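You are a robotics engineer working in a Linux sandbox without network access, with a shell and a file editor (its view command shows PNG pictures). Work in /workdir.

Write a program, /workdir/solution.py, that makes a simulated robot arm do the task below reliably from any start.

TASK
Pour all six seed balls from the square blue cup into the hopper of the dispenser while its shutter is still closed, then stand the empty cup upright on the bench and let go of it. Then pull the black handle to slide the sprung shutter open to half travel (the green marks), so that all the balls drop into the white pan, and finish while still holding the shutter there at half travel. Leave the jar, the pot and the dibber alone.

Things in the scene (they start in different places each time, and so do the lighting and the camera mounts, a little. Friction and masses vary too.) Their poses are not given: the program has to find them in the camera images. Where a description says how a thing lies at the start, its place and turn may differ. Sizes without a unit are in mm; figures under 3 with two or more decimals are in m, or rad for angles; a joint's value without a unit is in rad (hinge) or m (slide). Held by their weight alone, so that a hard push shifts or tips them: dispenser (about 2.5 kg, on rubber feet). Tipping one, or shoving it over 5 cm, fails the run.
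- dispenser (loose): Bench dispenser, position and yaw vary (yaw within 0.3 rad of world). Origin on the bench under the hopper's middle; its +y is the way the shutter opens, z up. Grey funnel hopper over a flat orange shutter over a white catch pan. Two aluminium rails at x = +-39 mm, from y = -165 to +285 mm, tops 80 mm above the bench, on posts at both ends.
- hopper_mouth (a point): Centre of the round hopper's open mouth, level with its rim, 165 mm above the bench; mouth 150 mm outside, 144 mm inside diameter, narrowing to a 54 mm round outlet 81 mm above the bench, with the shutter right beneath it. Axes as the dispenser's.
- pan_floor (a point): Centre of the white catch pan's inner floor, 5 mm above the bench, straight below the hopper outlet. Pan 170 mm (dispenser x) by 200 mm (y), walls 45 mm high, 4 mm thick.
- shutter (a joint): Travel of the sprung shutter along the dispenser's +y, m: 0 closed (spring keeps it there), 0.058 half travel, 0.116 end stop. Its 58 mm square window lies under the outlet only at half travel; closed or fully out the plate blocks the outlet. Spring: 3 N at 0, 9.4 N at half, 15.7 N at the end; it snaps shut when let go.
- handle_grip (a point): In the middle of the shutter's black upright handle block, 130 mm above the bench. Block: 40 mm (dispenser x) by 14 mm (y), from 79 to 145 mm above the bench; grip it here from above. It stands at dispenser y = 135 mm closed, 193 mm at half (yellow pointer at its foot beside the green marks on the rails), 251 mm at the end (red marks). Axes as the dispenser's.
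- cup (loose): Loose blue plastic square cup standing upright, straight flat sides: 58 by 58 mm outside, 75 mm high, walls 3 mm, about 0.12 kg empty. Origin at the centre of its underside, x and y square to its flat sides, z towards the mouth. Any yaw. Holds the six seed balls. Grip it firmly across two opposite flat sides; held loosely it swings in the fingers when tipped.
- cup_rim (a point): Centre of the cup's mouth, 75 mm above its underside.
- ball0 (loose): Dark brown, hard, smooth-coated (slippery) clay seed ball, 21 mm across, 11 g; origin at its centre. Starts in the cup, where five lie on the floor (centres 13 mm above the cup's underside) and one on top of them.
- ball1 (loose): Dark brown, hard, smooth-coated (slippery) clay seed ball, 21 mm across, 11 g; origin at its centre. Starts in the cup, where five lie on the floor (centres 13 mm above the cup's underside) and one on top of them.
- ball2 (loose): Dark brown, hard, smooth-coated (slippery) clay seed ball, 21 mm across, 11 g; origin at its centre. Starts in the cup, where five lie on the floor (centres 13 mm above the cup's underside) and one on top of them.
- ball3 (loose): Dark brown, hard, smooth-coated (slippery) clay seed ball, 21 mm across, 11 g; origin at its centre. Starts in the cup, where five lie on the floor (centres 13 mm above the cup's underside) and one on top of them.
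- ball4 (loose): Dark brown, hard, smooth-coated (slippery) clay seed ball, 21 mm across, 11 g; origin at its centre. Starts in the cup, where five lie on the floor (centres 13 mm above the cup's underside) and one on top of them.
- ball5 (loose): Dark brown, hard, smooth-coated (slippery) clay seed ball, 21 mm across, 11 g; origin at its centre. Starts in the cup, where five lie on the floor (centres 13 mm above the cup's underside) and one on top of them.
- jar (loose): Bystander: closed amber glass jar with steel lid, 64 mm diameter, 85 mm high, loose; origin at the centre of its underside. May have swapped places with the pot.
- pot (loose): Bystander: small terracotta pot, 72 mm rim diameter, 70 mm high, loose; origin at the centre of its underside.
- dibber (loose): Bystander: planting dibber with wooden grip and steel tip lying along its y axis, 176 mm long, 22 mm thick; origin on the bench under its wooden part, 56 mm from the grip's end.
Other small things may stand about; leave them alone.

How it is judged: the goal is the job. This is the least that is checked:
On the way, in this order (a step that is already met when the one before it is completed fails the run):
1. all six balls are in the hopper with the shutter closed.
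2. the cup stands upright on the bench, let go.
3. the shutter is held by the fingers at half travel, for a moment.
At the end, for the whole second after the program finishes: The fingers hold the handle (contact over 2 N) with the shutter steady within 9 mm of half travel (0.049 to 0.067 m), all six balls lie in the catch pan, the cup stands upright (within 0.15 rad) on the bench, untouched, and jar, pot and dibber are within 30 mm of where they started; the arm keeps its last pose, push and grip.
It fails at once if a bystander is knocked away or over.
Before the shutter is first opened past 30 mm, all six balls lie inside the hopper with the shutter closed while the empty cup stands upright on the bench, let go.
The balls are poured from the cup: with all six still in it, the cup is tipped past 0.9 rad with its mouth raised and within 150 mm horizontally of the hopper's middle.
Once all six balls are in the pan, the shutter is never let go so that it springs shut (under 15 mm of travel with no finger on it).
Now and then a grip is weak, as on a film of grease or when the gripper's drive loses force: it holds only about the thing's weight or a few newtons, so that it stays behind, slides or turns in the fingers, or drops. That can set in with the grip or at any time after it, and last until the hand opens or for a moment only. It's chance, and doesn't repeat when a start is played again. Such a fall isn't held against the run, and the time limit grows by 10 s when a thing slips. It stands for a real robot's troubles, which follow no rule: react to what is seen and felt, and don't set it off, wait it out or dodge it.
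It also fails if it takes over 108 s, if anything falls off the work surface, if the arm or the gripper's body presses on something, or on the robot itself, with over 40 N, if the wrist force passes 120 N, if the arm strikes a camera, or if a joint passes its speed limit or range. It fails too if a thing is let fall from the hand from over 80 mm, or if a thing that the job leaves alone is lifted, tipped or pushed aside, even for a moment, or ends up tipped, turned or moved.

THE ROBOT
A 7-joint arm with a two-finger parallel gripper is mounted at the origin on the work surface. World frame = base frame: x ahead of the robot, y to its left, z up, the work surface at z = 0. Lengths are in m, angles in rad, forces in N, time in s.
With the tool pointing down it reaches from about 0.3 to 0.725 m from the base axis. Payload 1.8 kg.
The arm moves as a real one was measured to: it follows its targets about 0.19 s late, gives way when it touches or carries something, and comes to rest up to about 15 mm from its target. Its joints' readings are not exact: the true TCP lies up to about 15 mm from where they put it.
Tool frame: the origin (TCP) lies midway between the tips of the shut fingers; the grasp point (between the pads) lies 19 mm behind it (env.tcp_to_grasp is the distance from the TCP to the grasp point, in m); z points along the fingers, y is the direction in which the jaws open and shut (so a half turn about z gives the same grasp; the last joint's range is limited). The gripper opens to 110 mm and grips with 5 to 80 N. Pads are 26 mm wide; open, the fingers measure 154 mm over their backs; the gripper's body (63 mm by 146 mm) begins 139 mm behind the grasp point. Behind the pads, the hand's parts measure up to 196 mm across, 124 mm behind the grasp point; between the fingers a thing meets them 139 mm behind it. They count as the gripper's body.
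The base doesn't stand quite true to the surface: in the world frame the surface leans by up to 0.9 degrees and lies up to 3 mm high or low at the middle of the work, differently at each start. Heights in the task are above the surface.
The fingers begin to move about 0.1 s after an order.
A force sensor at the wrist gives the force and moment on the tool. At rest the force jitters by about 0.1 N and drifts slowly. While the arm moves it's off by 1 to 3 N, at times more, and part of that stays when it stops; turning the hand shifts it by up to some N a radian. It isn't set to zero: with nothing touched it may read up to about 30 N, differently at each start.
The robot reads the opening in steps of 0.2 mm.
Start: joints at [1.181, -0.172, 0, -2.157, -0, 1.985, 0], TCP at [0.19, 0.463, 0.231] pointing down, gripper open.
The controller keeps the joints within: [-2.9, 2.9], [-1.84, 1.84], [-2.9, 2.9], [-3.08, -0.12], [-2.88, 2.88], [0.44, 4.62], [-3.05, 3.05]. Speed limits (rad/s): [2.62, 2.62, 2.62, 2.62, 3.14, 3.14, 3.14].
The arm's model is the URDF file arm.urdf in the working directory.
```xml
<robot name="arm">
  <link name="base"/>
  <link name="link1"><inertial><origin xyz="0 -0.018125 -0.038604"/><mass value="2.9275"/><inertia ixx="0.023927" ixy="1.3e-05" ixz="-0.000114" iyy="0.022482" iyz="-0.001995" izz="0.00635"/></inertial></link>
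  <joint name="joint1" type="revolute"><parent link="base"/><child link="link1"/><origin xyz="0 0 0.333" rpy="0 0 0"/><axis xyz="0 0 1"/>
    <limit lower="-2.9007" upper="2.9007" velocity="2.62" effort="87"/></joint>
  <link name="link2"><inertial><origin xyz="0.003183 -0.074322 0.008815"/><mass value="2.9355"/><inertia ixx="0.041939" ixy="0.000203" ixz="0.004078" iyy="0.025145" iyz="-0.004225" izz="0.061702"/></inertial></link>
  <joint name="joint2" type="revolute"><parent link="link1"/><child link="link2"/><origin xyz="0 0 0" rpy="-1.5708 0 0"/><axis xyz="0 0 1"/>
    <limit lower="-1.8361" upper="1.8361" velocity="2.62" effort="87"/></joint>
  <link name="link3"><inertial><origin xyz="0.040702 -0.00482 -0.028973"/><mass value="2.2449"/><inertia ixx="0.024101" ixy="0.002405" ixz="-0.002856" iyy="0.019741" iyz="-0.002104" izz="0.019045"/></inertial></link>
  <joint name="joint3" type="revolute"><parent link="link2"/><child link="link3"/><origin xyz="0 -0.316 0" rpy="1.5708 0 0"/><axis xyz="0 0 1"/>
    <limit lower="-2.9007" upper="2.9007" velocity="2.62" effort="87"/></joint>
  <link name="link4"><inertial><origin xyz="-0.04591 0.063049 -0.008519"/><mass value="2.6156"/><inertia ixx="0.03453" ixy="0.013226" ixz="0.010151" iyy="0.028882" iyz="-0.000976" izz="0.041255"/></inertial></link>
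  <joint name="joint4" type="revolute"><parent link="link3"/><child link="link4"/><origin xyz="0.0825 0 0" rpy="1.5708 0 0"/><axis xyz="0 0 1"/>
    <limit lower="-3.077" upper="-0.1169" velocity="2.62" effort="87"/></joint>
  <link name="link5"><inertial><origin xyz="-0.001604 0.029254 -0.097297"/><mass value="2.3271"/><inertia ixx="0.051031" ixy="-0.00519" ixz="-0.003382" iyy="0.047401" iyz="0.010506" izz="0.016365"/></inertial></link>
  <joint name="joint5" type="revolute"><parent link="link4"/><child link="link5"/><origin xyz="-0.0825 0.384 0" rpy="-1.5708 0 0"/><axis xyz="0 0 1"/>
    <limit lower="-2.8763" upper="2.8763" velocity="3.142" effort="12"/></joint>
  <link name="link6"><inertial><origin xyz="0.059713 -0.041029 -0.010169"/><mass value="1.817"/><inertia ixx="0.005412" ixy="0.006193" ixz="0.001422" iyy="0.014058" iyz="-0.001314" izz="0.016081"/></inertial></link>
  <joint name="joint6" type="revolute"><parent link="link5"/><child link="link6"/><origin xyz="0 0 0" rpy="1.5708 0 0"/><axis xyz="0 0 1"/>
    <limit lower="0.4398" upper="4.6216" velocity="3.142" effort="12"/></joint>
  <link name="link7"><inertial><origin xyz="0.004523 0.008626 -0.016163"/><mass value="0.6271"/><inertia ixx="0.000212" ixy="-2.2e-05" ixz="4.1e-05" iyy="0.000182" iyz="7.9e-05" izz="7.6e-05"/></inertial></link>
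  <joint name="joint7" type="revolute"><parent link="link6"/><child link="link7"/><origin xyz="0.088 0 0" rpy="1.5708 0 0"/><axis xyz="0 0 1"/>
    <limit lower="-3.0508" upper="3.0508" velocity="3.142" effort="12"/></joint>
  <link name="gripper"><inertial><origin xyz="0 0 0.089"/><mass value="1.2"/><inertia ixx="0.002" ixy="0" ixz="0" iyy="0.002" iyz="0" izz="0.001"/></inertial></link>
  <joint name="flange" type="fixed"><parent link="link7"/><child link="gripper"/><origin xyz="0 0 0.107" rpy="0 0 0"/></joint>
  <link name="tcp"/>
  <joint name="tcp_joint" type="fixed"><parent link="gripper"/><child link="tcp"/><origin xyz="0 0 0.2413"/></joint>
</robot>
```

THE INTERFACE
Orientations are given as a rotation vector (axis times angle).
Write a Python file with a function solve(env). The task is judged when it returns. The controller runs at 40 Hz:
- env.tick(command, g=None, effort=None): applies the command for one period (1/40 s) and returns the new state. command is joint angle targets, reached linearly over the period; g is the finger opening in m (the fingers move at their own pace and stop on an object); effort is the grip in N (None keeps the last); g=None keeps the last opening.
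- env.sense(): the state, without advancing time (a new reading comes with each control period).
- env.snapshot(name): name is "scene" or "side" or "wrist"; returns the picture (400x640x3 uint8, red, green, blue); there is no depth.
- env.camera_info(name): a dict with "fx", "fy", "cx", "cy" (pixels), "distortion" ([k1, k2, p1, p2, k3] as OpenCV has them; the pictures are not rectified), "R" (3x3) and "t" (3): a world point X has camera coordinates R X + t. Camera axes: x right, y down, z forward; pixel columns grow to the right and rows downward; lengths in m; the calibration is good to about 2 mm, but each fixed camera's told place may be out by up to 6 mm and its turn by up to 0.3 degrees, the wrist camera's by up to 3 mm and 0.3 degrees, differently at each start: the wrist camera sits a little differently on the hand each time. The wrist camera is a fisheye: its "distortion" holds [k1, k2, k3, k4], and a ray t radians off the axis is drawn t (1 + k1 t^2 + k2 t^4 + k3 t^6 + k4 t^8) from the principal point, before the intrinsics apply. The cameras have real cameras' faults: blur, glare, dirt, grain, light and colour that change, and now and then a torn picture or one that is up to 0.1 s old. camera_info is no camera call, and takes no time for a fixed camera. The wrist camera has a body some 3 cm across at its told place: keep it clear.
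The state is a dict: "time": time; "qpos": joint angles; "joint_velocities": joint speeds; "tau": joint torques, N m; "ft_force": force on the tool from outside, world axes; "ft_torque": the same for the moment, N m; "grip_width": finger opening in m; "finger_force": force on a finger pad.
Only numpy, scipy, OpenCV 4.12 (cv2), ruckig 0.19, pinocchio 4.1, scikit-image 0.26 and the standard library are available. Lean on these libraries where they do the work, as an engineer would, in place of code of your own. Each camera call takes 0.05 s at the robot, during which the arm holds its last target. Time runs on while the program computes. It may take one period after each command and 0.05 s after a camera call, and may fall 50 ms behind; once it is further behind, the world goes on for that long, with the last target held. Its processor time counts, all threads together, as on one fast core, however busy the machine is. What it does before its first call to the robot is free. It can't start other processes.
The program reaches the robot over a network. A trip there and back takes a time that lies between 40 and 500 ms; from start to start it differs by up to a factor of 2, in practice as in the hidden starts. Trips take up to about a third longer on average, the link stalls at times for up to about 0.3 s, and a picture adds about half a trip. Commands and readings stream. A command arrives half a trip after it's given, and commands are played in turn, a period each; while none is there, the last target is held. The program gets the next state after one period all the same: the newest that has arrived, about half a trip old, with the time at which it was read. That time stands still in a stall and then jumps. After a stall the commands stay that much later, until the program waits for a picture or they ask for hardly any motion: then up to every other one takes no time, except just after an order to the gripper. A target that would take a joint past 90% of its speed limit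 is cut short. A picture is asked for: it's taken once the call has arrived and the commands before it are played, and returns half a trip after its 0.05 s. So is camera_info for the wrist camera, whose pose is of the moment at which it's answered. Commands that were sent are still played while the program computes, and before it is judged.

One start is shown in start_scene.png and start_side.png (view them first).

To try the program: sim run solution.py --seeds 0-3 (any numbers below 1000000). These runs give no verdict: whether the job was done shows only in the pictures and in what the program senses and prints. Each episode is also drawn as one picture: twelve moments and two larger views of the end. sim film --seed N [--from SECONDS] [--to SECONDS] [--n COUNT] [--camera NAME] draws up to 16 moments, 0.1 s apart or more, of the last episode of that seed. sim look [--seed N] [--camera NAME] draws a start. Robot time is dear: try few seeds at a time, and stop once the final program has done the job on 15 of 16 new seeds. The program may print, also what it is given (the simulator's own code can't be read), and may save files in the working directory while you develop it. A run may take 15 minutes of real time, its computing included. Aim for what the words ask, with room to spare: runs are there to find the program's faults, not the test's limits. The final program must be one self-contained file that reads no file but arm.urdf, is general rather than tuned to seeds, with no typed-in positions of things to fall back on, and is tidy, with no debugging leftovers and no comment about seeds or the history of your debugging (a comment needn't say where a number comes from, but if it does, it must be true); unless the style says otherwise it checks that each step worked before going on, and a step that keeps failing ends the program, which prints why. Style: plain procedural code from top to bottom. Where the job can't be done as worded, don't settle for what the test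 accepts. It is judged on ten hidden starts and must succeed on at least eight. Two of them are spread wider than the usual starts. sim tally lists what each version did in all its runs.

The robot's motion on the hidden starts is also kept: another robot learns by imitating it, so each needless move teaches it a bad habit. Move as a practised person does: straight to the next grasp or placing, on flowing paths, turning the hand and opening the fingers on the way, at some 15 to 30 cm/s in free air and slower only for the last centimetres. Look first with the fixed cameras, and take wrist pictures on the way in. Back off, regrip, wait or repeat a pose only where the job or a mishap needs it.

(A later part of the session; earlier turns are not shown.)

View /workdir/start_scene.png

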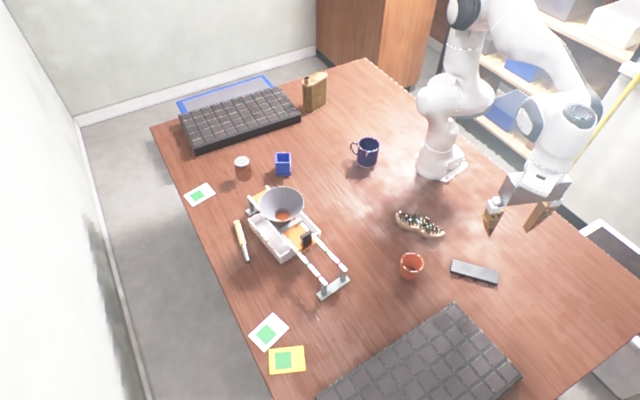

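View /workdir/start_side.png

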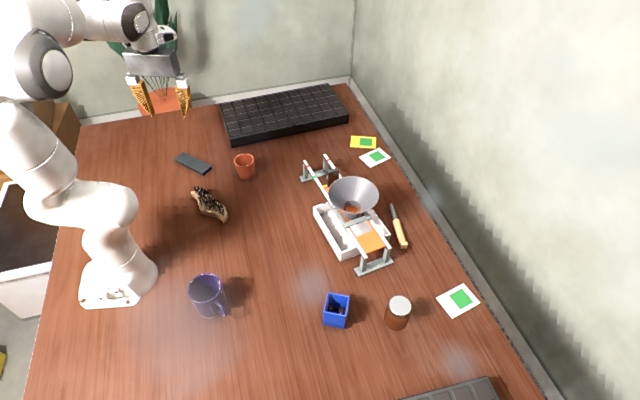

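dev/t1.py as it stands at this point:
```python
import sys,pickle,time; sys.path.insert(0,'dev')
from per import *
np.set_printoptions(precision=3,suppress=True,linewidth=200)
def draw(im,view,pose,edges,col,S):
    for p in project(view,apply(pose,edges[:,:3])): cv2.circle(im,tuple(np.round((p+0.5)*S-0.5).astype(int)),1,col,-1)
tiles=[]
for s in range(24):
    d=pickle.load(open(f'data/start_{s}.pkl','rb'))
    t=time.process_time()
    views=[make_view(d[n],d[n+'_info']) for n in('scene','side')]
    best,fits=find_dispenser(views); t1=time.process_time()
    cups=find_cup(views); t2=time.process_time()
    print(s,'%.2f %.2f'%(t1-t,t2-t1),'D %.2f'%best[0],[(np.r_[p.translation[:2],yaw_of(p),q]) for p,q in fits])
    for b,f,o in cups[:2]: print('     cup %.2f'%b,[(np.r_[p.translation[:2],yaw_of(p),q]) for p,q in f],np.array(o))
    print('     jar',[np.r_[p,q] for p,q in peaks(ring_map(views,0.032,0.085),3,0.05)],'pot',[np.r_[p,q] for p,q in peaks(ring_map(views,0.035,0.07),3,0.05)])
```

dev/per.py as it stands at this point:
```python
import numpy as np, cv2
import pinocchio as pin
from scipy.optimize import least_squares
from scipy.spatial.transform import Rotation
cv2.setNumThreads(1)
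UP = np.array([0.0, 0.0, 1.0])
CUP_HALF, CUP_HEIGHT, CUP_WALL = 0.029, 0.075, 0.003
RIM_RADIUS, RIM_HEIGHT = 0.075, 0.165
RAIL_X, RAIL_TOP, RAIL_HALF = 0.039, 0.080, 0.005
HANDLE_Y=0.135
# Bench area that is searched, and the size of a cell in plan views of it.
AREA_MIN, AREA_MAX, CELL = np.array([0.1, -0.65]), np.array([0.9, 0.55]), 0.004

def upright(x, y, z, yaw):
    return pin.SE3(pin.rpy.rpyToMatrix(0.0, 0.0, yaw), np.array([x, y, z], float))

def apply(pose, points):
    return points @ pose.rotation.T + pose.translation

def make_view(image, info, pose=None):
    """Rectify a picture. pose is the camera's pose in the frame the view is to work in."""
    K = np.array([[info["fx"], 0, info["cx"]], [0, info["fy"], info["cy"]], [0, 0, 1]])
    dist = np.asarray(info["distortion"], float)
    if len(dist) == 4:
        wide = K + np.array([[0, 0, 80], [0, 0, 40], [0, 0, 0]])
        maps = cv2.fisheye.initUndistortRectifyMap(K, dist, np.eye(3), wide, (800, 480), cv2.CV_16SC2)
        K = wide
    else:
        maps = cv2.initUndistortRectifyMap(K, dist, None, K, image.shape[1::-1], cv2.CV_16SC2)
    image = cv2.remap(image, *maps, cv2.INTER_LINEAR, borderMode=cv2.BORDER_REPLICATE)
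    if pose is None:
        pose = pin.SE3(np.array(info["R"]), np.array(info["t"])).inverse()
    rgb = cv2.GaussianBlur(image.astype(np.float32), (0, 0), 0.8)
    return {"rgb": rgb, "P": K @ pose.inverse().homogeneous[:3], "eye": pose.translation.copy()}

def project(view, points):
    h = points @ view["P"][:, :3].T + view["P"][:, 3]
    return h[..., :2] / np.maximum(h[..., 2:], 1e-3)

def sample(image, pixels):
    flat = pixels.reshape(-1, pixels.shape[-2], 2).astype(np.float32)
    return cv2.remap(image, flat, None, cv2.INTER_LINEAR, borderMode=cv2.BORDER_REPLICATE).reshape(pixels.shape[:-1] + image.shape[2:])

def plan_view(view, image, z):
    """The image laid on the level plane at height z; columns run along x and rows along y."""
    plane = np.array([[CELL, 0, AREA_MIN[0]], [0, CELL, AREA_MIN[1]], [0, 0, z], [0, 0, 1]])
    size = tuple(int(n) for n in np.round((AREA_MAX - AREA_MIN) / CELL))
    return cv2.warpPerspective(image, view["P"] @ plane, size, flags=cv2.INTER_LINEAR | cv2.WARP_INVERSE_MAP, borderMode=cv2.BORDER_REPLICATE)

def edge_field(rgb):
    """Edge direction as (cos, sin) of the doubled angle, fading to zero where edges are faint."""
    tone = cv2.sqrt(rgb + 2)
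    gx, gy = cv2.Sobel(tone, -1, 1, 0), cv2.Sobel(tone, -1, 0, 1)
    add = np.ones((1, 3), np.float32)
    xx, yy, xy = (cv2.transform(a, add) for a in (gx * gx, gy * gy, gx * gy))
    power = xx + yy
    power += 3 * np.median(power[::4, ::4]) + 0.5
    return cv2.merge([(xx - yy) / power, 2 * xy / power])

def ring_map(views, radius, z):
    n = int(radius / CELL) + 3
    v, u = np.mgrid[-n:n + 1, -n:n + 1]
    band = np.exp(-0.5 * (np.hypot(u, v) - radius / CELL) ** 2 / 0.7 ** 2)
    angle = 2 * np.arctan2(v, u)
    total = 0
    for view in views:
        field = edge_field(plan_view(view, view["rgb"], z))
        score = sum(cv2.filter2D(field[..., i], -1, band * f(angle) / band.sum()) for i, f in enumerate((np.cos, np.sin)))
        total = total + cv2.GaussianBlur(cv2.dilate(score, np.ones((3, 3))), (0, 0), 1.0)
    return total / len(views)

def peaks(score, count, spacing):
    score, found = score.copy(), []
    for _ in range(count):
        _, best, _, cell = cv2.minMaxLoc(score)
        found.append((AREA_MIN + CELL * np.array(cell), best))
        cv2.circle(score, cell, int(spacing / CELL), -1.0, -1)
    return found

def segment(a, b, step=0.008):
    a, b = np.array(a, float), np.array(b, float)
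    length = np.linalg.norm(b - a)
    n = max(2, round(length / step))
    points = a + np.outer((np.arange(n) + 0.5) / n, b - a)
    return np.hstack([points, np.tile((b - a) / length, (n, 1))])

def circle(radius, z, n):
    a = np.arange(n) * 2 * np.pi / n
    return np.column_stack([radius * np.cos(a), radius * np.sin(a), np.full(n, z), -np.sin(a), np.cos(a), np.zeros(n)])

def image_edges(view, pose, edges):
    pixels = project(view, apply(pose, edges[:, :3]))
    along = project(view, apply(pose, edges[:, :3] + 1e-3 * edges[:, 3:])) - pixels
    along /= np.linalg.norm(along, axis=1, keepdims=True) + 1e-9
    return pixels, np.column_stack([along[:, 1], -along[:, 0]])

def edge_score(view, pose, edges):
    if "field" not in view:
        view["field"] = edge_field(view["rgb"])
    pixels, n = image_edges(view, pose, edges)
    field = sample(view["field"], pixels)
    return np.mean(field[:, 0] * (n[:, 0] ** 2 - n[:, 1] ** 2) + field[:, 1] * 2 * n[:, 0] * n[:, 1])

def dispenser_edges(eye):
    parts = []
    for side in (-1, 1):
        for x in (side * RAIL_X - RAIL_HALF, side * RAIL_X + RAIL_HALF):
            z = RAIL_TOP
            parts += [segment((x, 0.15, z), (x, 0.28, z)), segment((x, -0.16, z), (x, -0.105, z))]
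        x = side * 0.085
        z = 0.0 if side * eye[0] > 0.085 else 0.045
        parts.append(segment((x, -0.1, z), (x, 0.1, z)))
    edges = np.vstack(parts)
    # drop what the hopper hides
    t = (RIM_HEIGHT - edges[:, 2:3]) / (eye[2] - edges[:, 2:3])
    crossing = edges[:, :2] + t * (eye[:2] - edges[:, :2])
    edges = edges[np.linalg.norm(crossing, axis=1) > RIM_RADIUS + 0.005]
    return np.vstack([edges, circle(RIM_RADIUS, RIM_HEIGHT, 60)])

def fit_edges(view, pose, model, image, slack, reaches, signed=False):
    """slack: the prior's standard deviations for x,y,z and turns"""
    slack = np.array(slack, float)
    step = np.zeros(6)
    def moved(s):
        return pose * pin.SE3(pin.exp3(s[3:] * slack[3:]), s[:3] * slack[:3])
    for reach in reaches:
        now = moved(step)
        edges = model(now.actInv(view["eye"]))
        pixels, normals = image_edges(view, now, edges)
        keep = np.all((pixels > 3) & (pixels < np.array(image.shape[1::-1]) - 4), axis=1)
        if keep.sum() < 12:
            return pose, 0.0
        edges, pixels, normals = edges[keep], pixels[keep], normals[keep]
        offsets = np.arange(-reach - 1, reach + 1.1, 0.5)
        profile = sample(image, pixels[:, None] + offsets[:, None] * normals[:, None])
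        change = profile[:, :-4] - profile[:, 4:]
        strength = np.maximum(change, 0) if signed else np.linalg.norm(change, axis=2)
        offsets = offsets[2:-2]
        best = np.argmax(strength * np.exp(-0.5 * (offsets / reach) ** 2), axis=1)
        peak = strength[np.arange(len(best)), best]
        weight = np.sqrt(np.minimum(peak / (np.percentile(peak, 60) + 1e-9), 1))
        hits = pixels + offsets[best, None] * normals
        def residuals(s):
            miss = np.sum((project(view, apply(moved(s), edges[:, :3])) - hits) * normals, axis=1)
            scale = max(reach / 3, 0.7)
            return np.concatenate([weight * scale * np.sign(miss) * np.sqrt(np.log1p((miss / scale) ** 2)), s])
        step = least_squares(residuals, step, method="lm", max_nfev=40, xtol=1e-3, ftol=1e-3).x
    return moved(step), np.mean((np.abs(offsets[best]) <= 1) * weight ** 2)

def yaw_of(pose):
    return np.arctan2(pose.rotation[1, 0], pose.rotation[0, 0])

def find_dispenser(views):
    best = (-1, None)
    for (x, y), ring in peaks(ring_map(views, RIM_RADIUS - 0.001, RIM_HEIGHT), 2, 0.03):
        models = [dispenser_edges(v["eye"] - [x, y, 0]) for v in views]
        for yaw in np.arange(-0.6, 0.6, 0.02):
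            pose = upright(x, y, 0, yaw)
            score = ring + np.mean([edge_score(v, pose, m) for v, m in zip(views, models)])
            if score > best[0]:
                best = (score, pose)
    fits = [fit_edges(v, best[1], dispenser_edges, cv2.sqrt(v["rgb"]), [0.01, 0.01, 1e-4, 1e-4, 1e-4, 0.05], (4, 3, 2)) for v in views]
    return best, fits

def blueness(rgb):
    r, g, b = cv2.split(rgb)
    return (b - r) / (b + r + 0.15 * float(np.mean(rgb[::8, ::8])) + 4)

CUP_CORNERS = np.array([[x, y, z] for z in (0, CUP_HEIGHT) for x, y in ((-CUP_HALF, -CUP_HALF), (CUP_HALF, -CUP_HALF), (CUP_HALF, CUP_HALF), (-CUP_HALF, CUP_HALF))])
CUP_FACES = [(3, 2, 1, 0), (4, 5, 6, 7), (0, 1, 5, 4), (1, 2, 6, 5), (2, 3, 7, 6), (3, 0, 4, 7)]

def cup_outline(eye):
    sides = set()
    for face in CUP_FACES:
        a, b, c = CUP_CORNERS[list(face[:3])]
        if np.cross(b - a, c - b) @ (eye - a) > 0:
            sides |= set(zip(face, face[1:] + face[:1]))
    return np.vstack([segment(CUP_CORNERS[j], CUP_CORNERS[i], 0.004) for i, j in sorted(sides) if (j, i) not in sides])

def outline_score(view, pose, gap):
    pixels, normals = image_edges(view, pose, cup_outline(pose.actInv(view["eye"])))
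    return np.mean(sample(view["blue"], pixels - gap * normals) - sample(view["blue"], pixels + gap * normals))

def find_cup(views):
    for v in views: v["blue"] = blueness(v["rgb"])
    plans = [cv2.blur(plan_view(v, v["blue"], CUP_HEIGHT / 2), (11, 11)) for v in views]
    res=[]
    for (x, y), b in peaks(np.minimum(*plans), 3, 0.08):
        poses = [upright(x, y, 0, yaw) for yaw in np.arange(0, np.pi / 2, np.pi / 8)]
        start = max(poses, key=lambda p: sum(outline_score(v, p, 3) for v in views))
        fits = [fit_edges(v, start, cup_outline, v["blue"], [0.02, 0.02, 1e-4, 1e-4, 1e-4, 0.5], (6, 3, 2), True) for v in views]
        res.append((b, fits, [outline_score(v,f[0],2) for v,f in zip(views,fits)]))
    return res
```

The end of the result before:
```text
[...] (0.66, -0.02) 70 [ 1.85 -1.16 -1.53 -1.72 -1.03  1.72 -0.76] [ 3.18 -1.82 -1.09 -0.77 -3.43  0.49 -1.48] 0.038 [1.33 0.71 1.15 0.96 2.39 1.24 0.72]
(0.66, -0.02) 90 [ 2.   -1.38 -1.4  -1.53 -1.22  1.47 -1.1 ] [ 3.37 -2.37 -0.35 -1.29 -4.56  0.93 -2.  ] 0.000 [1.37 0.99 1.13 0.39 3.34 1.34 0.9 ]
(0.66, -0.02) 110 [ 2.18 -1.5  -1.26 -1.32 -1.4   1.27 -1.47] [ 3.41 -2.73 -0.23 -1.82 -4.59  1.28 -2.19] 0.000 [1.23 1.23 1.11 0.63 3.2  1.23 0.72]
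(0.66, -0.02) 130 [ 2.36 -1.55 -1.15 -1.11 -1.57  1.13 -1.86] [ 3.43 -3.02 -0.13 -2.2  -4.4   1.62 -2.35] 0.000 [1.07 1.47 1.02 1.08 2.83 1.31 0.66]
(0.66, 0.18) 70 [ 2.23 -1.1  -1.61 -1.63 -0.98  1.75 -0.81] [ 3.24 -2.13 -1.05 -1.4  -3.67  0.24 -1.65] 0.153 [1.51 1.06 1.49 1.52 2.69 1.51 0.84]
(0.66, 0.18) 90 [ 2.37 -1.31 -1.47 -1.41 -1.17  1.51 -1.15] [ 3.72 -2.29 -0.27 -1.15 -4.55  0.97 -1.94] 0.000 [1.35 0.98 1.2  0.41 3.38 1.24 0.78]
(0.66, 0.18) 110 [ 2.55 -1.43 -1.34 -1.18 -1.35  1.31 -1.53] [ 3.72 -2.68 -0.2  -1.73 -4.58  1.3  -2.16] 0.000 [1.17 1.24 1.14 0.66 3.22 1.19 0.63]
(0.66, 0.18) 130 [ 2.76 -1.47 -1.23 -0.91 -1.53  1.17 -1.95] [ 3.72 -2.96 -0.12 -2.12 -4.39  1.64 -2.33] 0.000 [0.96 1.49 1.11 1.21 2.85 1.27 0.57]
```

```bash
cd /workdir; cat > dev/kin2.py <<'E'
exec(open('dev/kin.py').read().split('phi=')[0])
from scipy.optimize import least_squares
import time
LO=M.lowerPositionLimit+0.12;HI=M.upperPositionLimit-0.12
def ik(T,q0):
    def r(q): return np.r_[pin.log6(T.actInv(fk(q))).vector*[1,1,1,.3,.3,.3]*1000,0.6*q[2],0.3*(q-q0)]
    def j(q):
        return np.vstack([(pin.Jlog6(T.actInv(fk(q)))@pin.computeFrameJacobian(M,D,q,F))*np.array([1,1,1,.3,.3,.3])[:,None]*1000,0.6*PULL,0.3*np.eye(7)])
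    q=q0.copy()
    for i in range(40):
        s=np.linalg.lstsq(j(q),-r(q),rcond=None)[0]
        q=np.clip(q+s*min(1,0.3/np.abs(s).max()),LO,HI)
        if np.abs(s).max()<1e-4: break
    return q,np.linalg.norm(r(q)[:6])
phi=np.radians(35)
G=tr(0,0,.04)*ry(-phi)*pin.SE3(np.diag([1.,-1,-1]),np.zeros(3))*tr(0,0,.019)
t=time.time()
for cup in [(0.36,-0.25),(0.38,-0.44),(0.48,-0.32),(0.6,-0.23),(0.56,-0.45)]:
    az=np.arctan2(cup[1],cup[0])
    for h in (-30,0,20,40,60,90,110,130):
        s=np.array([az,0.2,0,-2,0,2.2,-np.radians(h)])
        q,e=ik(up(*cup,0,az+np.radians(h))*G,s)
        q2,e2=ik(up(*cup,0,az+np.radians(h))*G*tr(0,0,-0.12),q)
        print(cup,h,q,q2,'%.1f %.1f'%(e,e2))
for hop in [(0.42,-0.04),(0.44,0.18),(0.55,0.07),(0.66,-0.02),(0.68,0.2)]:
    for h in (70,90,110,130):
        az=np.arctan2(hop[1],hop[0]); q=np.array([az,0.2,0,-2,0,2.2,-np.radians(h)])
        L=[];E=0
        for th in (30,50,70,90,112):
            q,e=ik(up(*hop,0.19,az+np.radians(h))*tr(-0.01,0,0)*ry(np.radians(th))*tr(-0.029,0,-0.075)*G,q);L.append(q);E=max(E,e)
        print(hop,h,L[0],L[-1],'%.1f'%E,np.abs(np.diff(L,axis=0)).sum(0))
print(time.time()-t)
E
python dev/kin2.py
```

```text
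(0.36, -0.25) -30 [-0.54 -0.11 -0.02 -2.81 -1.83  2.81  2.33] [-0.23 -0.73 -0.1  -2.96 -1.03  2.55  1.64] 0.0 95.0
(0.36, -0.25) 0 [-0.61  0.05 -0.   -2.96  0.    3.76 -0.  ] [-0.61 -0.98 -0.   -2.96  0.    2.98 -0.  ] 110.3 324.4
(0.36, -0.25) 20 [-0.66 -0.11  0.08 -2.79  2.16  2.91 -2.43] [-0.91 -0.86  0.23 -2.96  1.12  2.66 -1.39] 0.0 172.4
(0.36, -0.25) 40 [-0.72 -0.09 -0.03 -2.79  1.56  2.7  -2.3 ] [-1.04 -0.58  0.02 -2.96  0.94  2.44 -1.84] 0.0 4.4
(0.36, -0.25) 60 [-0.83 -0.01 -0.05 -2.68  1.16  2.49 -2.34] [-1.09 -0.31 -0.04 -2.7   0.79  2.22 -2.12] 0.0 0.0
(0.36, -0.25) 90 [-0.92  0.16 -0.02 -2.42  0.74  2.21 -2.47] [-1.07  0.03 -0.03 -2.29  0.57  1.94 -2.38] 0.0 0.0
(0.36, -0.25) 110 [-0.91  0.28 -0.   -2.23  0.54  2.05 -2.59] [-1.01  0.22 -0.02 -2.02  0.44  1.77 -2.53] 0.0 0.0
(0.36, -0.25) 130 [-0.85  0.38  0.01 -2.06  0.37  1.91 -2.72] [-0.91  0.38 -0.01 -1.77  0.31  1.61 -2.68] 0.0 0.0
(0.38, -0.44) -30 [-0.84  0.21  0.   -2.41 -1.61  2.84  2.08] [-0.7  -0.2  -0.   -2.66 -1.13  2.73  1.68] 0.0 0.0
(0.38, -0.44) 0 [-0.86  0.26 -0.   -2.68  0.    3.54 -0.  ] [-0.86 -0.25  0.   -2.91  0.    3.27 -0.  ] 0.0 0.0
(0.38, -0.44) 20 [-0.75  0.21 -0.06 -2.4   1.87  2.95 -2.12] [-0.9  -0.24  0.02 -2.72  1.23  2.91 -1.52] 0.0 0.0
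(0.38, -0.44) 40 [-0.97  0.22  0.02 -2.39  1.4   2.72 -2.08] [-1.1  -0.13 -0.01 -2.56  1.03  2.56 -1.8 ] 0.0 0.0
(0.38, -0.44) 60 [-1.1   0.29  0.03 -2.26  1.05  2.47 -2.14] [-1.22  0.05 -0.02 -2.31  0.83  2.27 -2.01] 0.0 0.0
(0.38, -0.44) 90 [-1.17  0.48  0.05 -1.94  0.68  2.12 -2.29] [-1.25  0.38 -0.   -1.81  0.59  1.87 -2.24] 0.0 0.0
(0.38, -0.44) 110 [-1.15  0.62  0.05 -1.68  0.49  1.89 -2.42] [-1.21  0.62  0.01 -1.41  0.45  1.61 -2.38] 0.0 0.0
(0.38, -0.44) 130 [-1.09  0.76  0.05 -1.41  0.34  1.68 -2.58] [-1.14  0.93  0.02 -0.87  0.33  1.29 -2.52] 0.0 0.0
(0.48, -0.32) -30 [-0.57  0.2   0.   -2.42 -1.62  2.84  2.09] [-0.43 -0.21 -0.   -2.67 -1.13  2.73  1.68] 0.0 0.0
(0.48, -0.32) 0 [-0.59  0.25 -0.   -2.69  0.    3.55 -0.  ] [-0.59 -0.27  0.   -2.93  0.    3.27 -0.  ] 0.0 0.0
(0.48, -0.32) 20 [-0.48  0.2  -0.06 -2.41  1.88  2.95 -2.13] [-0.63 -0.25  0.02 -2.73  1.23  2.91 -1.53] 0.0 0.0
(0.48, -0.32) 40 [-0.7   0.21  0.01 -2.4   1.41  2.72 -2.09] [-0.84 -0.14 -0.01 -2.58  1.03  2.56 -1.81] 0.0 0.0
(0.48, -0.32) 60 [-0.83  0.29  0.03 -2.28  1.06  2.48 -2.14] [-0.95  0.04 -0.02 -2.32  0.83  2.27 -2.01] 0.0 0.0
(0.48, -0.32) 90 [-0.9   0.47  0.05 -1.96  0.68  2.12 -2.29] [-0.98  0.37 -0.   -1.83  0.59  1.88 -2.24] 0.0 0.0
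(0.48, -0.32) 110 [-0.88  0.61  0.05 -1.7   0.5   1.9  -2.43] [-0.94  0.61  0.01 -1.43  0.45  1.62 -2.39] 0.0 0.0
(0.48, -0.32) 130 [-0.82  0.75  0.05 -1.44  0.34  1.69 -2.59] [-0.87  0.9   0.01 -0.92  0.33  1.32 -2.53] 0.0 0.0
(0.6, -0.23) -30 [-0.3   0.33 -0.04 -2.24 -1.45  2.85  1.92] [-0.23 -0.03  0.   -2.48 -1.1   2.74  1.63] 0.0 0.0
(0.6, -0.23) 0 [-0.37  0.36 -0.   -2.48  0.    3.45 -0.  ] [-0.37 -0.08  0.   -2.72 -0.    3.25  0.  ] 0.0 0.0
(0.6, -0.23) 20 [-0.31  0.34 -0.01 -2.23  1.66  2.97 -1.91] [-0.39 -0.07 -0.   -2.54  1.17  2.91 -1.47] 0.0 0.0
(0.6, -0.23) 40 [-0.51  0.35  0.06 -2.21  1.27  2.72 -1.94] [-0.59  0.03 -0.   -2.38  1.    2.57 -1.75] 0.0 0.0
(0.6, -0.23) 60 [-0.62  0.43  0.07 -2.06  0.97  2.46 -2.02] [-0.7   0.2  -0.   -2.11  0.82  2.26 -1.94] 0.0 0.0
(0.6, -0.23) 90 [-0.68  0.63  0.07 -1.69  0.63  2.06 -2.2 ] [-0.74  0.55  0.01 -1.55  0.58  1.81 -2.16] 0.0 0.0
(0.6, -0.23) 110 [-0.65  0.81  0.07 -1.36  0.46  1.79 -2.34] [-0.7   0.88  0.02 -0.97  0.45  1.46 -2.28] 0.0 0.0
(0.6, -0.23) 130 [-0.59  1.03  0.06 -0.94  0.32  1.49 -2.5 ] [-0.63  1.24  0.04 -0.34  0.33  1.09 -2.44] 0.0 46.1
(0.56, -0.45) -30 [-0.53  0.49 -0.13 -2.01 -1.16  2.87  1.65] [-0.54  0.16 -0.02 -2.24 -1.    2.72  1.52] 0.0 0.0
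(0.56, -0.45) 0 [-0.68  0.49 -0.   -2.22  0.    3.32 -0.  ] [-0.68  0.1  -0.   -2.48 -0.    3.19  0.  ] 0.0 0.0
(0.56, -0.45) 20 [-0.79  0.49  0.17 -2.04  1.25  3.02 -1.56] [-0.74  0.12  0.03 -2.32  1.04  2.9  -1.34] 0.0 0.0
(0.56, -0.45) 40 [-0.87  0.51  0.12 -1.96  1.05  2.72 -1.73] [-0.89  0.21  0.02 -2.14  0.93  2.55 -1.65] 0.0 0.0
(0.56, -0.45) 60 [-0.95  0.61  0.1  -1.78  0.83  2.42 -1.87] [-0.99  0.39  0.01 -1.84  0.77  2.22 -1.84] 0.0 0.0
(0.56, -0.45) 90 [-0.98  0.86  0.09 -1.29  0.56  1.94 -2.07] [-1.03  0.83  0.02 -1.09  0.56  1.68 -2.04] 0.0 0.0
(0.56, -0.45) 110 [-0.93  1.31  0.11 -0.47  0.4   1.44 -2.15] [-1.01  1.14  0.05 -0.54  0.42  1.32 -2.17] 4.1 48.7
(0.56, -0.45) 130 [-0.89  1.42  0.09 -0.24  0.29  1.2  -2.38] [-0.94  1.31  0.08 -0.24  0.28  1.07 -2.4 ] 59.7 122.2
(0.42, -0.04) 70 [-0.22 -0.4  -0.05 -2.59  0.08  2.2  -1.44] [ 0.42  0.44  0.01 -1.89 -0.75  1.17 -0.53] 0.0 [0.64 0.85 0.17 0.7  0.83 1.03 0.91]
(0.42, -0.04) 90 [-0.23 -0.31 -0.04 -2.5   0.09  2.17 -1.8 ] [ 0.5   0.24  0.03 -2.21 -0.94  1.37 -0.55] 0.0 [0.73 0.62 0.19 0.31 1.02 0.8  1.24]
(0.42, -0.04) 110 [-0.22 -0.24 -0.04 -2.42  0.08  2.14 -2.12] [ 0.54  0.02  0.07 -2.53 -1.16  1.57 -0.56] 0.0 [0.75 0.55 0.19 0.26 1.24 0.79 1.56]
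(0.42, -0.04) 130 [-0.19 -0.17 -0.03 -2.35  0.06  2.11 -2.43] [ 0.49 -0.25  0.12 -2.83 -1.43  1.79 -0.57] 0.0 [0.68 0.6  0.19 0.49 1.5  0.98 1.86]
(0.44, 0.18) 70 [ 0.27 -0.23 -0.04 -2.43  0.1   2.21 -1.43] [ 0.88  0.57 -0.   -1.69 -0.8   1.15 -0.61] 0.0 [0.61 0.8  0.13 0.74 0.9  1.07 0.82]
(0.44, 0.18) 90 [ 0.26 -0.15 -0.03 -2.34  0.1   2.17 -1.78] [ 0.94  0.35  0.02 -2.05 -0.99  1.38 -0.61] 0.0 [0.68 0.55 0.14 0.29 1.09 0.79 1.17]
(0.44, 0.18) 110 [ 0.27 -0.08 -0.03 -2.25  0.09  2.13 -2.11] [ 0.96  0.12  0.05 -2.39 -1.22  1.59 -0.6 ] 0.0 [0.69 0.48 0.13 0.25 1.31 0.78 1.51]
(0.44, 0.18) 130 [ 0.3  -0.02 -0.02 -2.17  0.07  2.09 -2.42] [ 0.9  -0.12  0.09 -2.7  -1.53  1.83 -0.58] 0.0 [0.6  0.51 0.13 0.53 1.6  0.98 1.84]
(0.55, 0.07) 70 [ 0.02 -0.01 -0.02 -2.18  0.1   2.19 -1.42] [ 0.58  0.79 -0.03 -1.32 -0.88  1.09 -0.76] 0.0 [0.57 0.8  0.07 0.85 0.99 1.1  0.66]
(0.55, 0.07) 90 [ 0.01  0.07 -0.02 -2.07  0.1   2.13 -1.76] [ 0.64  0.52 -0.01 -1.79 -1.05  1.38 -0.72] 0.0 [0.63 0.49 0.07 0.29 1.16 0.75 1.04]
(0.55, 0.07) 110 [ 0.02  0.15 -0.01 -1.97  0.09  2.07 -2.09] [ 0.64  0.28  0.02 -2.18 -1.29  1.63 -0.68] 0.0 [0.62 0.41 0.06 0.28 1.38 0.73 1.41]
(0.55, 0.07) 130 [ 0.04  0.21 -0.01 -1.87  0.07  2.02 -2.4 ] [ 0.56  0.05  0.05 -2.49 -1.62  1.88 -0.62] 0.0 [0.52 0.45 0.06 0.62 1.69 0.98 1.78]
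(0.66, -0.02) 70 [-0.14  0.3  -0.01 -1.77  0.1   2.08 -1.38] [ 0.4   1.39 -0.08 -0.32 -1.06  0.89 -1.18] 25.6 [0.54 1.09 0.08 1.45 1.16 1.19 0.64]
(0.66, -0.02) 90 [-0.15  0.39 -0.   -1.63  0.1   2.   -1.73] [ 0.43  0.8  -0.04 -1.34 -1.11  1.35 -0.91] 0.0 [0.58 0.45 0.04 0.31 1.21 0.65 0.82]
(0.66, -0.02) 110 [-0.14  0.48  0.   -1.49  0.08  1.92 -2.06] [ 0.42  0.5  -0.02 -1.83 -1.34  1.67 -0.81] 0.0 [0.56 0.38 0.03 0.38 1.42 0.63 1.25]
(0.66, -0.02) 130 [-0.12  0.56  0.   -1.35  0.06  1.85 -2.37] [ 0.34  0.28  0.   -2.18 -1.68  1.95 -0.7 ] 0.0 [0.46 0.48 0.04 0.83 1.74 1.   1.67]
(0.68, 0.2) 70 [ 0.18  0.45  0.   -1.53  0.09  2.01 -1.37] [ 0.7   1.4  -0.1  -0.31 -1.02  0.9  -1.18] 76.6 [0.52 0.94 0.1  1.23 1.11 1.11 0.44]
(0.68, 0.2) 90 [ 0.17  0.55  0.   -1.37  0.09  1.91 -1.71] [ 0.73  0.99 -0.05 -1.02 -1.14  1.33 -1.04] 0.0 [0.56 0.47 0.06 0.37 1.23 0.58 0.67]
(0.68, 0.2) 110 [ 0.18  0.67  0.01 -1.18  0.08  1.81 -2.04] [ 0.72  0.62 -0.03 -1.64 -1.34  1.69 -0.88] 0.0 [0.54 0.4  0.04 0.49 1.42 0.65 1.16]
(0.68, 0.2) 130 [ 0.2   0.79  0.01 -0.96  0.06  1.69 -2.36] [ 0.64  0.39 -0.02 -2.02 -1.68  1.98 -0.76] 0.0 [0.44 0.57 0.06 1.06 1.73 1.06 1.6 ]
0.16797161102294922
```

```bash
cd /workdir; python - <<'E'
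s=open('dev/per.py').read()
a=s.index('def fit_edges'); b=s.index('def yaw_of')
s=s[:a]+'''def fit_edges(view, pose, model, image, slack, reaches):
    slack = np.array(slack, float)
    signed = image.ndim == 2
    def moved(s):
        return pose * pin.SE3(pin.exp3(s[3:] * slack[3:]), s[:3] * slack[:3])
    step = np.zeros(6)
    for reach in reaches:
        now = moved(step)
        edges = model(now.actInv(view["eye"]))
        pixels, normals = image_edges(view, now, edges)
        keep = np.all((pixels > 3) & (pixels < np.array(image.shape[1::-1]) - 4), axis=1)
        if keep.sum() < 12:
            return pose, 0.0
        edges, pixels, normals = edges[keep], pixels[keep], normals[keep]
        offsets = np.arange(-reach - 1, reach + 1.1, 0.5)
        profile = sample(image, pixels[:, None] + offsets[:, None] * normals[:, None])
        change = profile[:, :-4] - profile[:, 4:]
        strength = np.maximum(change, 0) if signed else np.linalg.norm(change, axis=2)
        offsets = offsets[2:-2]
        best = np.argmax(strength * np.exp(-0.5 * (offsets / reach) ** 2), axis=1)
        peak = strength[np.arange(len(best)), best]
        trust = np.minimum(peak / (np.percentile(peak, 60) + 1e-9), 1) ** 2
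        J = np.column_stack([np.sum((project(view, apply(moved(step + d), edges[:, :3])) - pixels) * normals, axis=1) / 0.01 for d in 0.01 * np.eye(6)])
        delta, miss = np.zeros(6), np.zeros(len(best))
        for _ in range(5):
            w = trust / (1 + (miss / max(reach / 3, 0.7)) ** 2)
            delta = np.linalg.solve((J.T * w) @ J + np.eye(6), (J.T * w) @ offsets[best] - step)
            miss = offsets[best] - J @ delta
        step = step + delta
    return moved(step), np.mean((np.abs(miss) <= 1) * trust)

'''+s[b:]
a=s.index('def outline_score')
s=s[:a]+'''def search_cup(view, poses, reach, stride):
    """Try each pose at every shift in the picture; return the one whose outline is bluest within."""
    shifts = stride * (np.mgrid[-reach:reach + 1, -reach:reach + 1].reshape(2, -1).T).astype(np.float32)
    blue = cv2.GaussianBlur(view["blue"], (0, 0), stride / 2)
    best = (-np.inf, None, None)
    for pose in poses:
        pixels, normals = image_edges(view, pose, cup_outline(pose.actInv(view["eye"]))[::2])
        inside, outside = (sample(blue, (pixels + gap * normals).astype(np.float32) + shifts[:, None]) for gap in (-stride, stride))
        scores = np.mean(inside - outside, axis=1)
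        if scores.max() > best[0]:
            best = (scores.max(), pose, shifts[scores.argmax()])
    score, pose, shift = best
    middle = pose.act(UP * CUP_HEIGHT / 2)
    ray = np.linalg.solve(view["P"][:, :3], np.append(project(view, middle) + shift, 1))
    moved = view["eye"] + ray * (middle[2] - view["eye"][2]) / ray[2]
    return pin.SE3(pose.rotation, pose.translation + moved - middle), score

def find_cup(views):
    for v in views: v["blue"] = blueness(v["rgb"])
    plans = [cv2.blur(plan_view(v, v["blue"], CUP_HEIGHT / 2), (13, 13)) for v in views]
    res=[]
    for (x, y), b in peaks(np.minimum(*plans), 3, 0.08):
        poses = [upright(x, y, 0, yaw) for yaw in np.arange(0, np.pi / 2, np.pi / 16)]
        found = [search_cup(v, poses, 7, 2) for v in views]
        fits = [fit_edges(v, p, cup_outline, v["blue"], [0.02, 0.02, 1e-4, 1e-4, 1e-4, 0.5], (3, 2, 2)) for v,(p,_) in zip(views,found)]
        res.append((b, fits, [f[1] for f in found]))
    return sorted(res,key=lambda r:-sum(r[2]))
'''
open('dev/per.py','w').write(s)
E
OMP_NUM_THREADS=1 python dev/t1.py | grep -v jar | cut -c1-140
```

```text
0 0.12 0.09 D 1.18 [array([ 0.462,  0.031, -0.295,  0.674]), array([ 0.471,  0.035, -0.295,  0.525])]
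     cup 0.38 [array([ 0.57 , -0.222,  0.454,  0.847]), array([ 0.578, -0.218,  0.415,  0.84 ])] [0.363 0.441]
     cup 0.16 [array([ 0.178, -0.191,  0.052,  0.636]), array([ 0.208, -0.132,  0.513,  0.414])] [0.126 0.181]
1 0.11 0.08 D 1.27 [array([0.482, 0.173, 0.275, 0.607]), array([0.479, 0.163, 0.26 , 0.592])]
     cup 0.36 [array([ 0.532, -0.285,  0.242,  0.846]), array([ 0.528, -0.298,  0.229,  0.888])] [0.299 0.354]
     cup 0.11 [array([ 0.193, -0.183,  1.53 ,  0.603]), array([ 0.211, -0.133,  0.647,  0.523])] [0.113 0.156]
2 0.10 0.08 D 1.21 [array([ 0.629,  0.136, -0.247,  0.656]), array([ 0.634,  0.132, -0.215,  0.511])]
     cup 0.40 [array([ 0.374, -0.242,  0.53 ,  0.904]), array([ 0.375, -0.258,  0.489,  0.692])] [0.407 0.338]
     cup -0.01 [array([0.701, 0.179, 1.388, 0.614]), array([0.676, 0.051, 1.396, 0.473])] [0.13  0.093]
3 0.10 0.07 D 1.33 [array([ 0.575, -0.002,  0.051,  0.697]), array([ 0.573, -0.012,  0.052,  0.523])]
     cup 0.25 [array([ 0.411, -0.335,  0.355,  0.928]), array([ 0.402, -0.347,  0.299,  0.54 ])] [0.448 0.309]
     cup 0.15 [array([ 0.203, -0.178,  0.245,  0.616]), array([ 0.211, -0.137,  0.748,  0.589])] [0.214 0.211]
4 0.10 0.09 D 1.18 [array([ 0.518,  0.039, -0.259,  0.609]), array([ 0.521,  0.04 , -0.25 ,  0.587])]
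     cup 0.28 [array([ 0.447, -0.291,  1.27 ,  0.802]), array([ 0.452, -0.282,  1.389,  0.875])] [0.297 0.401]
     cup -0.03 [array([ 0.188, -0.185,  0.577,  0.628]), array([ 0.206, -0.113,  0.954,  0.587])] [0.143 0.139]
5 0.09 0.09 D 1.27 [array([ 0.625,  0.121, -0.127,  0.658]), array([ 0.626,  0.13 , -0.124,  0.673])]
     cup 0.28 [array([ 0.534, -0.437,  1.495,  0.743]), array([ 0.528, -0.443, -0.082,  0.804])] [0.384 0.337]
     cup 0.13 [array([ 0.189, -0.197,  1.549,  0.653]), array([ 0.209, -0.13 ,  0.971,  0.487])] [0.167 0.156]
6 0.11 0.09 D 1.12 [array([ 0.628,  0.167, -0.076,  0.583]), array([ 0.63 ,  0.176, -0.076,  0.628])]
     cup 0.32 [array([ 0.507, -0.443,  0.742,  0.726]), array([ 0.507, -0.429,  0.754,  0.818])] [0.302 0.671]
     cup 0.04 [array([ 0.199, -0.191,  0.344,  0.566]), array([ 0.214, -0.108,  0.954,  0.352])] [0.147 0.215]
7 0.10 0.07 D 1.39 [array([ 0.444,  0.066, -0.165,  0.744]), array([ 0.448,  0.07 , -0.164,  0.616])]
     cup 0.29 [array([ 0.533, -0.321,  1.044,  0.894]), array([ 0.538, -0.326,  1.095,  0.777])] [0.368 0.349]
     cup 0.16 [array([ 0.189, -0.182,  0.232,  0.627]), array([ 0.205, -0.126,  0.91 ,  0.589])] [0.124 0.182]
8 0.10 0.08 D 1.40 [array([0.559, 0.151, 0.168, 0.533]), array([0.555, 0.14 , 0.169, 0.619])]
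     cup 0.23 [array([ 0.458, -0.353,  1.211,  0.723]), array([ 0.453, -0.359,  1.358,  0.803])] [0.291 0.422]
     cup 0.08 [array([ 0.202, -0.177,  0.773,  0.58 ]), array([ 0.206, -0.134,  1.124,  0.51 ])] [0.13  0.189]
9 0.12 0.09 D 1.36 [array([0.613, 0.13 , 0.165, 0.662]), array([0.608, 0.124, 0.172, 0.646])]
     cup 0.23 [array([ 0.436, -0.36 ,  0.533,  0.904]), array([ 0.434, -0.361,  0.583,  0.741])] [0.417 0.297]
     cup 0.11 [array([ 0.186, -0.187,  1.545,  0.613]), array([ 0.204, -0.127,  1.179,  0.602])] [0.187 0.134]
10 0.11 0.08 D 1.28 [array([ 0.65 ,  0.037, -0.213,  0.665]), array([ 0.648,  0.044, -0.209,  0.632])]
     cup 0.14 [array([ 0.381, -0.424,  0.409,  0.791]), array([ 0.378, -0.421,  0.439,  0.808])] [0.324 0.185]
     cup 0.10 [array([ 0.199, -0.169,  1.222,  0.466]), array([ 0.205, -0.116,  1.001,  0.612])] [0.136 0.105]
11 0.10 0.08 D 1.28 [array([ 0.42 , -0.039, -0.289,  0.601]), array([ 0.422, -0.045, -0.279,  0.647])]
     cup 0.26 [array([ 0.553, -0.297,  0.783,  0.849]), array([ 0.554, -0.297,  0.717,  0.779])] [0.339 0.297]
     cup -0.01 [array([0.864, 0.314, 0.397, 0.372]), array([0.856, 0.285, 0.23 , 0.443])] [0.059 0.089]
12 0.10 0.09 D 1.22 [array([ 0.532,  0.174, -0.169,  0.407]), array([ 0.522,  0.176, -0.186,  0.559])]
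     cup 0.31 [array([ 0.471, -0.258,  1.304,  0.832]), array([ 0.462, -0.253,  1.445,  0.797])] [0.247 0.443]
     cup 0.11 [array([ 0.469, -0.257,  1.224,  0.801]), array([ 0.463, -0.252, -0.116,  0.818])] [0.227 0.309]
13 0.09 0.07 D 1.31 [array([ 0.51 ,  0.097, -0.161,  0.549]), array([ 0.512,  0.094, -0.144,  0.598])]
     cup 0.43 [array([ 0.532, -0.196,  0.221,  0.865]), array([ 0.529, -0.195,  0.08 ,  0.605])] [0.397 0.394]
     cup 0.16 [array([ 0.193, -0.182,  1.415,  0.549]), array([ 0.204, -0.128,  1.034,  0.509])] [0.19  0.255]
14 0.10 0.08 D 1.35 [array([0.463, 0.001, 0.215, 0.706]), array([ 0.46 , -0.012,  0.221,  0.678])]
     cup 0.42 [array([ 0.606, -0.232,  0.126,  0.899]), array([ 0.601, -0.244,  0.028,  0.83 ])] [0.381 0.462]
     cup 0.02 [array([ 0.606, -0.232,  0.06 ,  0.897]), array([ 0.602, -0.242,  0.032,  0.824])] [0.386 0.273]
15 0.10 0.07 D 1.27 [array([ 0.645,  0.07 , -0.273,  0.689]), array([ 0.643,  0.064, -0.276,  0.64 ])]
     cup 0.33 [array([ 0.566, -0.335,  0.377,  0.9  ]), array([ 0.561, -0.35 ,  0.418,  0.886])] [0.319 0.472]
     cup 0.13 [array([ 0.197, -0.172,  0.109,  0.643]), array([ 0.203, -0.126,  0.969,  0.596])] [0.127 0.254]
16 0.10 0.08 D 1.29 [array([ 0.616,  0.145, -0.11 ,  0.611]), array([ 0.62 ,  0.133, -0.087,  0.663])]
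     cup 0.21 [array([ 0.601, -0.309,  1.003,  0.717]), array([ 0.603, -0.321,  0.821,  0.905])] [0.182 0.49 ]
     cup 0.14 [array([ 0.193, -0.178,  0.091,  0.622]), array([ 0.207, -0.126,  1.061,  0.476])] [0.082 0.176]
17 0.10 0.07 D 1.31 [array([ 0.657, -0.   , -0.074,  0.658]), array([ 0.651,  0.004, -0.076,  0.643])]
     cup 0.24 [array([ 0.461, -0.288,  0.203,  0.856]), array([ 0.451, -0.293,  0.108,  0.692])] [0.337 0.3  ]
     cup 0.09 [array([ 0.199, -0.186,  1.504,  0.616]), array([ 0.208, -0.135,  1.275,  0.483])] [0.148 0.106]
18 0.10 0.08 D 1.13 [array([ 0.505,  0.053, -0.258,  0.622]), array([ 0.505,  0.052, -0.249,  0.571])]
     cup 0.27 [array([ 0.401, -0.402,  1.416,  0.826]), array([ 0.403, -0.406, -0.104,  0.751])] [0.323 0.29 ]
     cup 0.09 [array([ 0.2  , -0.168,  0.45 ,  0.573]), array([ 0.206, -0.117,  0.888,  0.624])] [0.149 0.107]
19 0.08 0.09 D 1.22 [array([ 0.542,  0.02 , -0.272,  0.579]), array([ 0.549,  0.017, -0.258,  0.618])]
     cup 0.27 [array([ 0.505, -0.315, -0.099,  0.741]), array([ 0.508, -0.321,  0.08 ,  0.82 ])] [0.293 0.438]
     cup 0.09 [array([ 0.196, -0.176,  0.383,  0.627]), array([ 0.211, -0.129,  1.007,  0.627])] [0.166 0.205]
20 0.10 0.08 D 1.40 [array([ 0.638, -0.011,  0.008,  0.672]), array([ 0.642, -0.012,  0.019,  0.617])]
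     cup 0.35 [array([ 0.418, -0.359,  1.13 ,  0.793]), array([ 0.423, -0.358,  1.109,  0.808])] [0.329 0.456]
     cup 0.04 [array([ 0.202, -0.172,  0.737,  0.577]), array([ 0.216, -0.131,  1.033,  0.567])] [0.128 0.204]
21 0.09 0.08 D 1.29 [array([ 0.617, -0.03 , -0.249,  0.716]), array([ 0.614, -0.031, -0.246,  0.698])]
     cup 0.27 [array([ 0.364, -0.253,  0.804,  0.829]), array([ 0.363, -0.245,  0.731,  0.79 ])] [0.19  0.484]
     cup -0.03 [array([ 0.448,  0.545, -0.007,  0.478]), array([0.428, 0.534, 0.437, 0.424])] [0.022 0.11 ]
22 0.09 0.07 D 1.35 [array([0.639, 0.049, 0.086, 0.744]), array([0.644, 0.043, 0.097, 0.575])]
     cup 0.44 [array([ 0.503, -0.227,  0.384,  0.923]), array([ 0.506, -0.234,  0.297,  0.752])] [0.399 0.388]
     cup 0.16 [array([ 0.182, -0.183,  0.215,  0.613]), array([ 0.203, -0.126,  1.125,  0.564])] [0.18  0.229]
23 0.08 0.08 D 1.32 [array([ 0.477,  0.102, -0.238,  0.705]), array([ 0.474,  0.097, -0.228,  0.629])]
     cup 0.39 [array([ 0.468, -0.333,  0.391,  0.869]), array([ 0.468, -0.338,  0.39 ,  0.795])] [0.411 0.424]
     cup 0.13 [array([ 0.189, -0.181,  0.324,  0.671]), array([ 0.198, -0.128,  0.987,  0.621])] [0.18  0.232]
```

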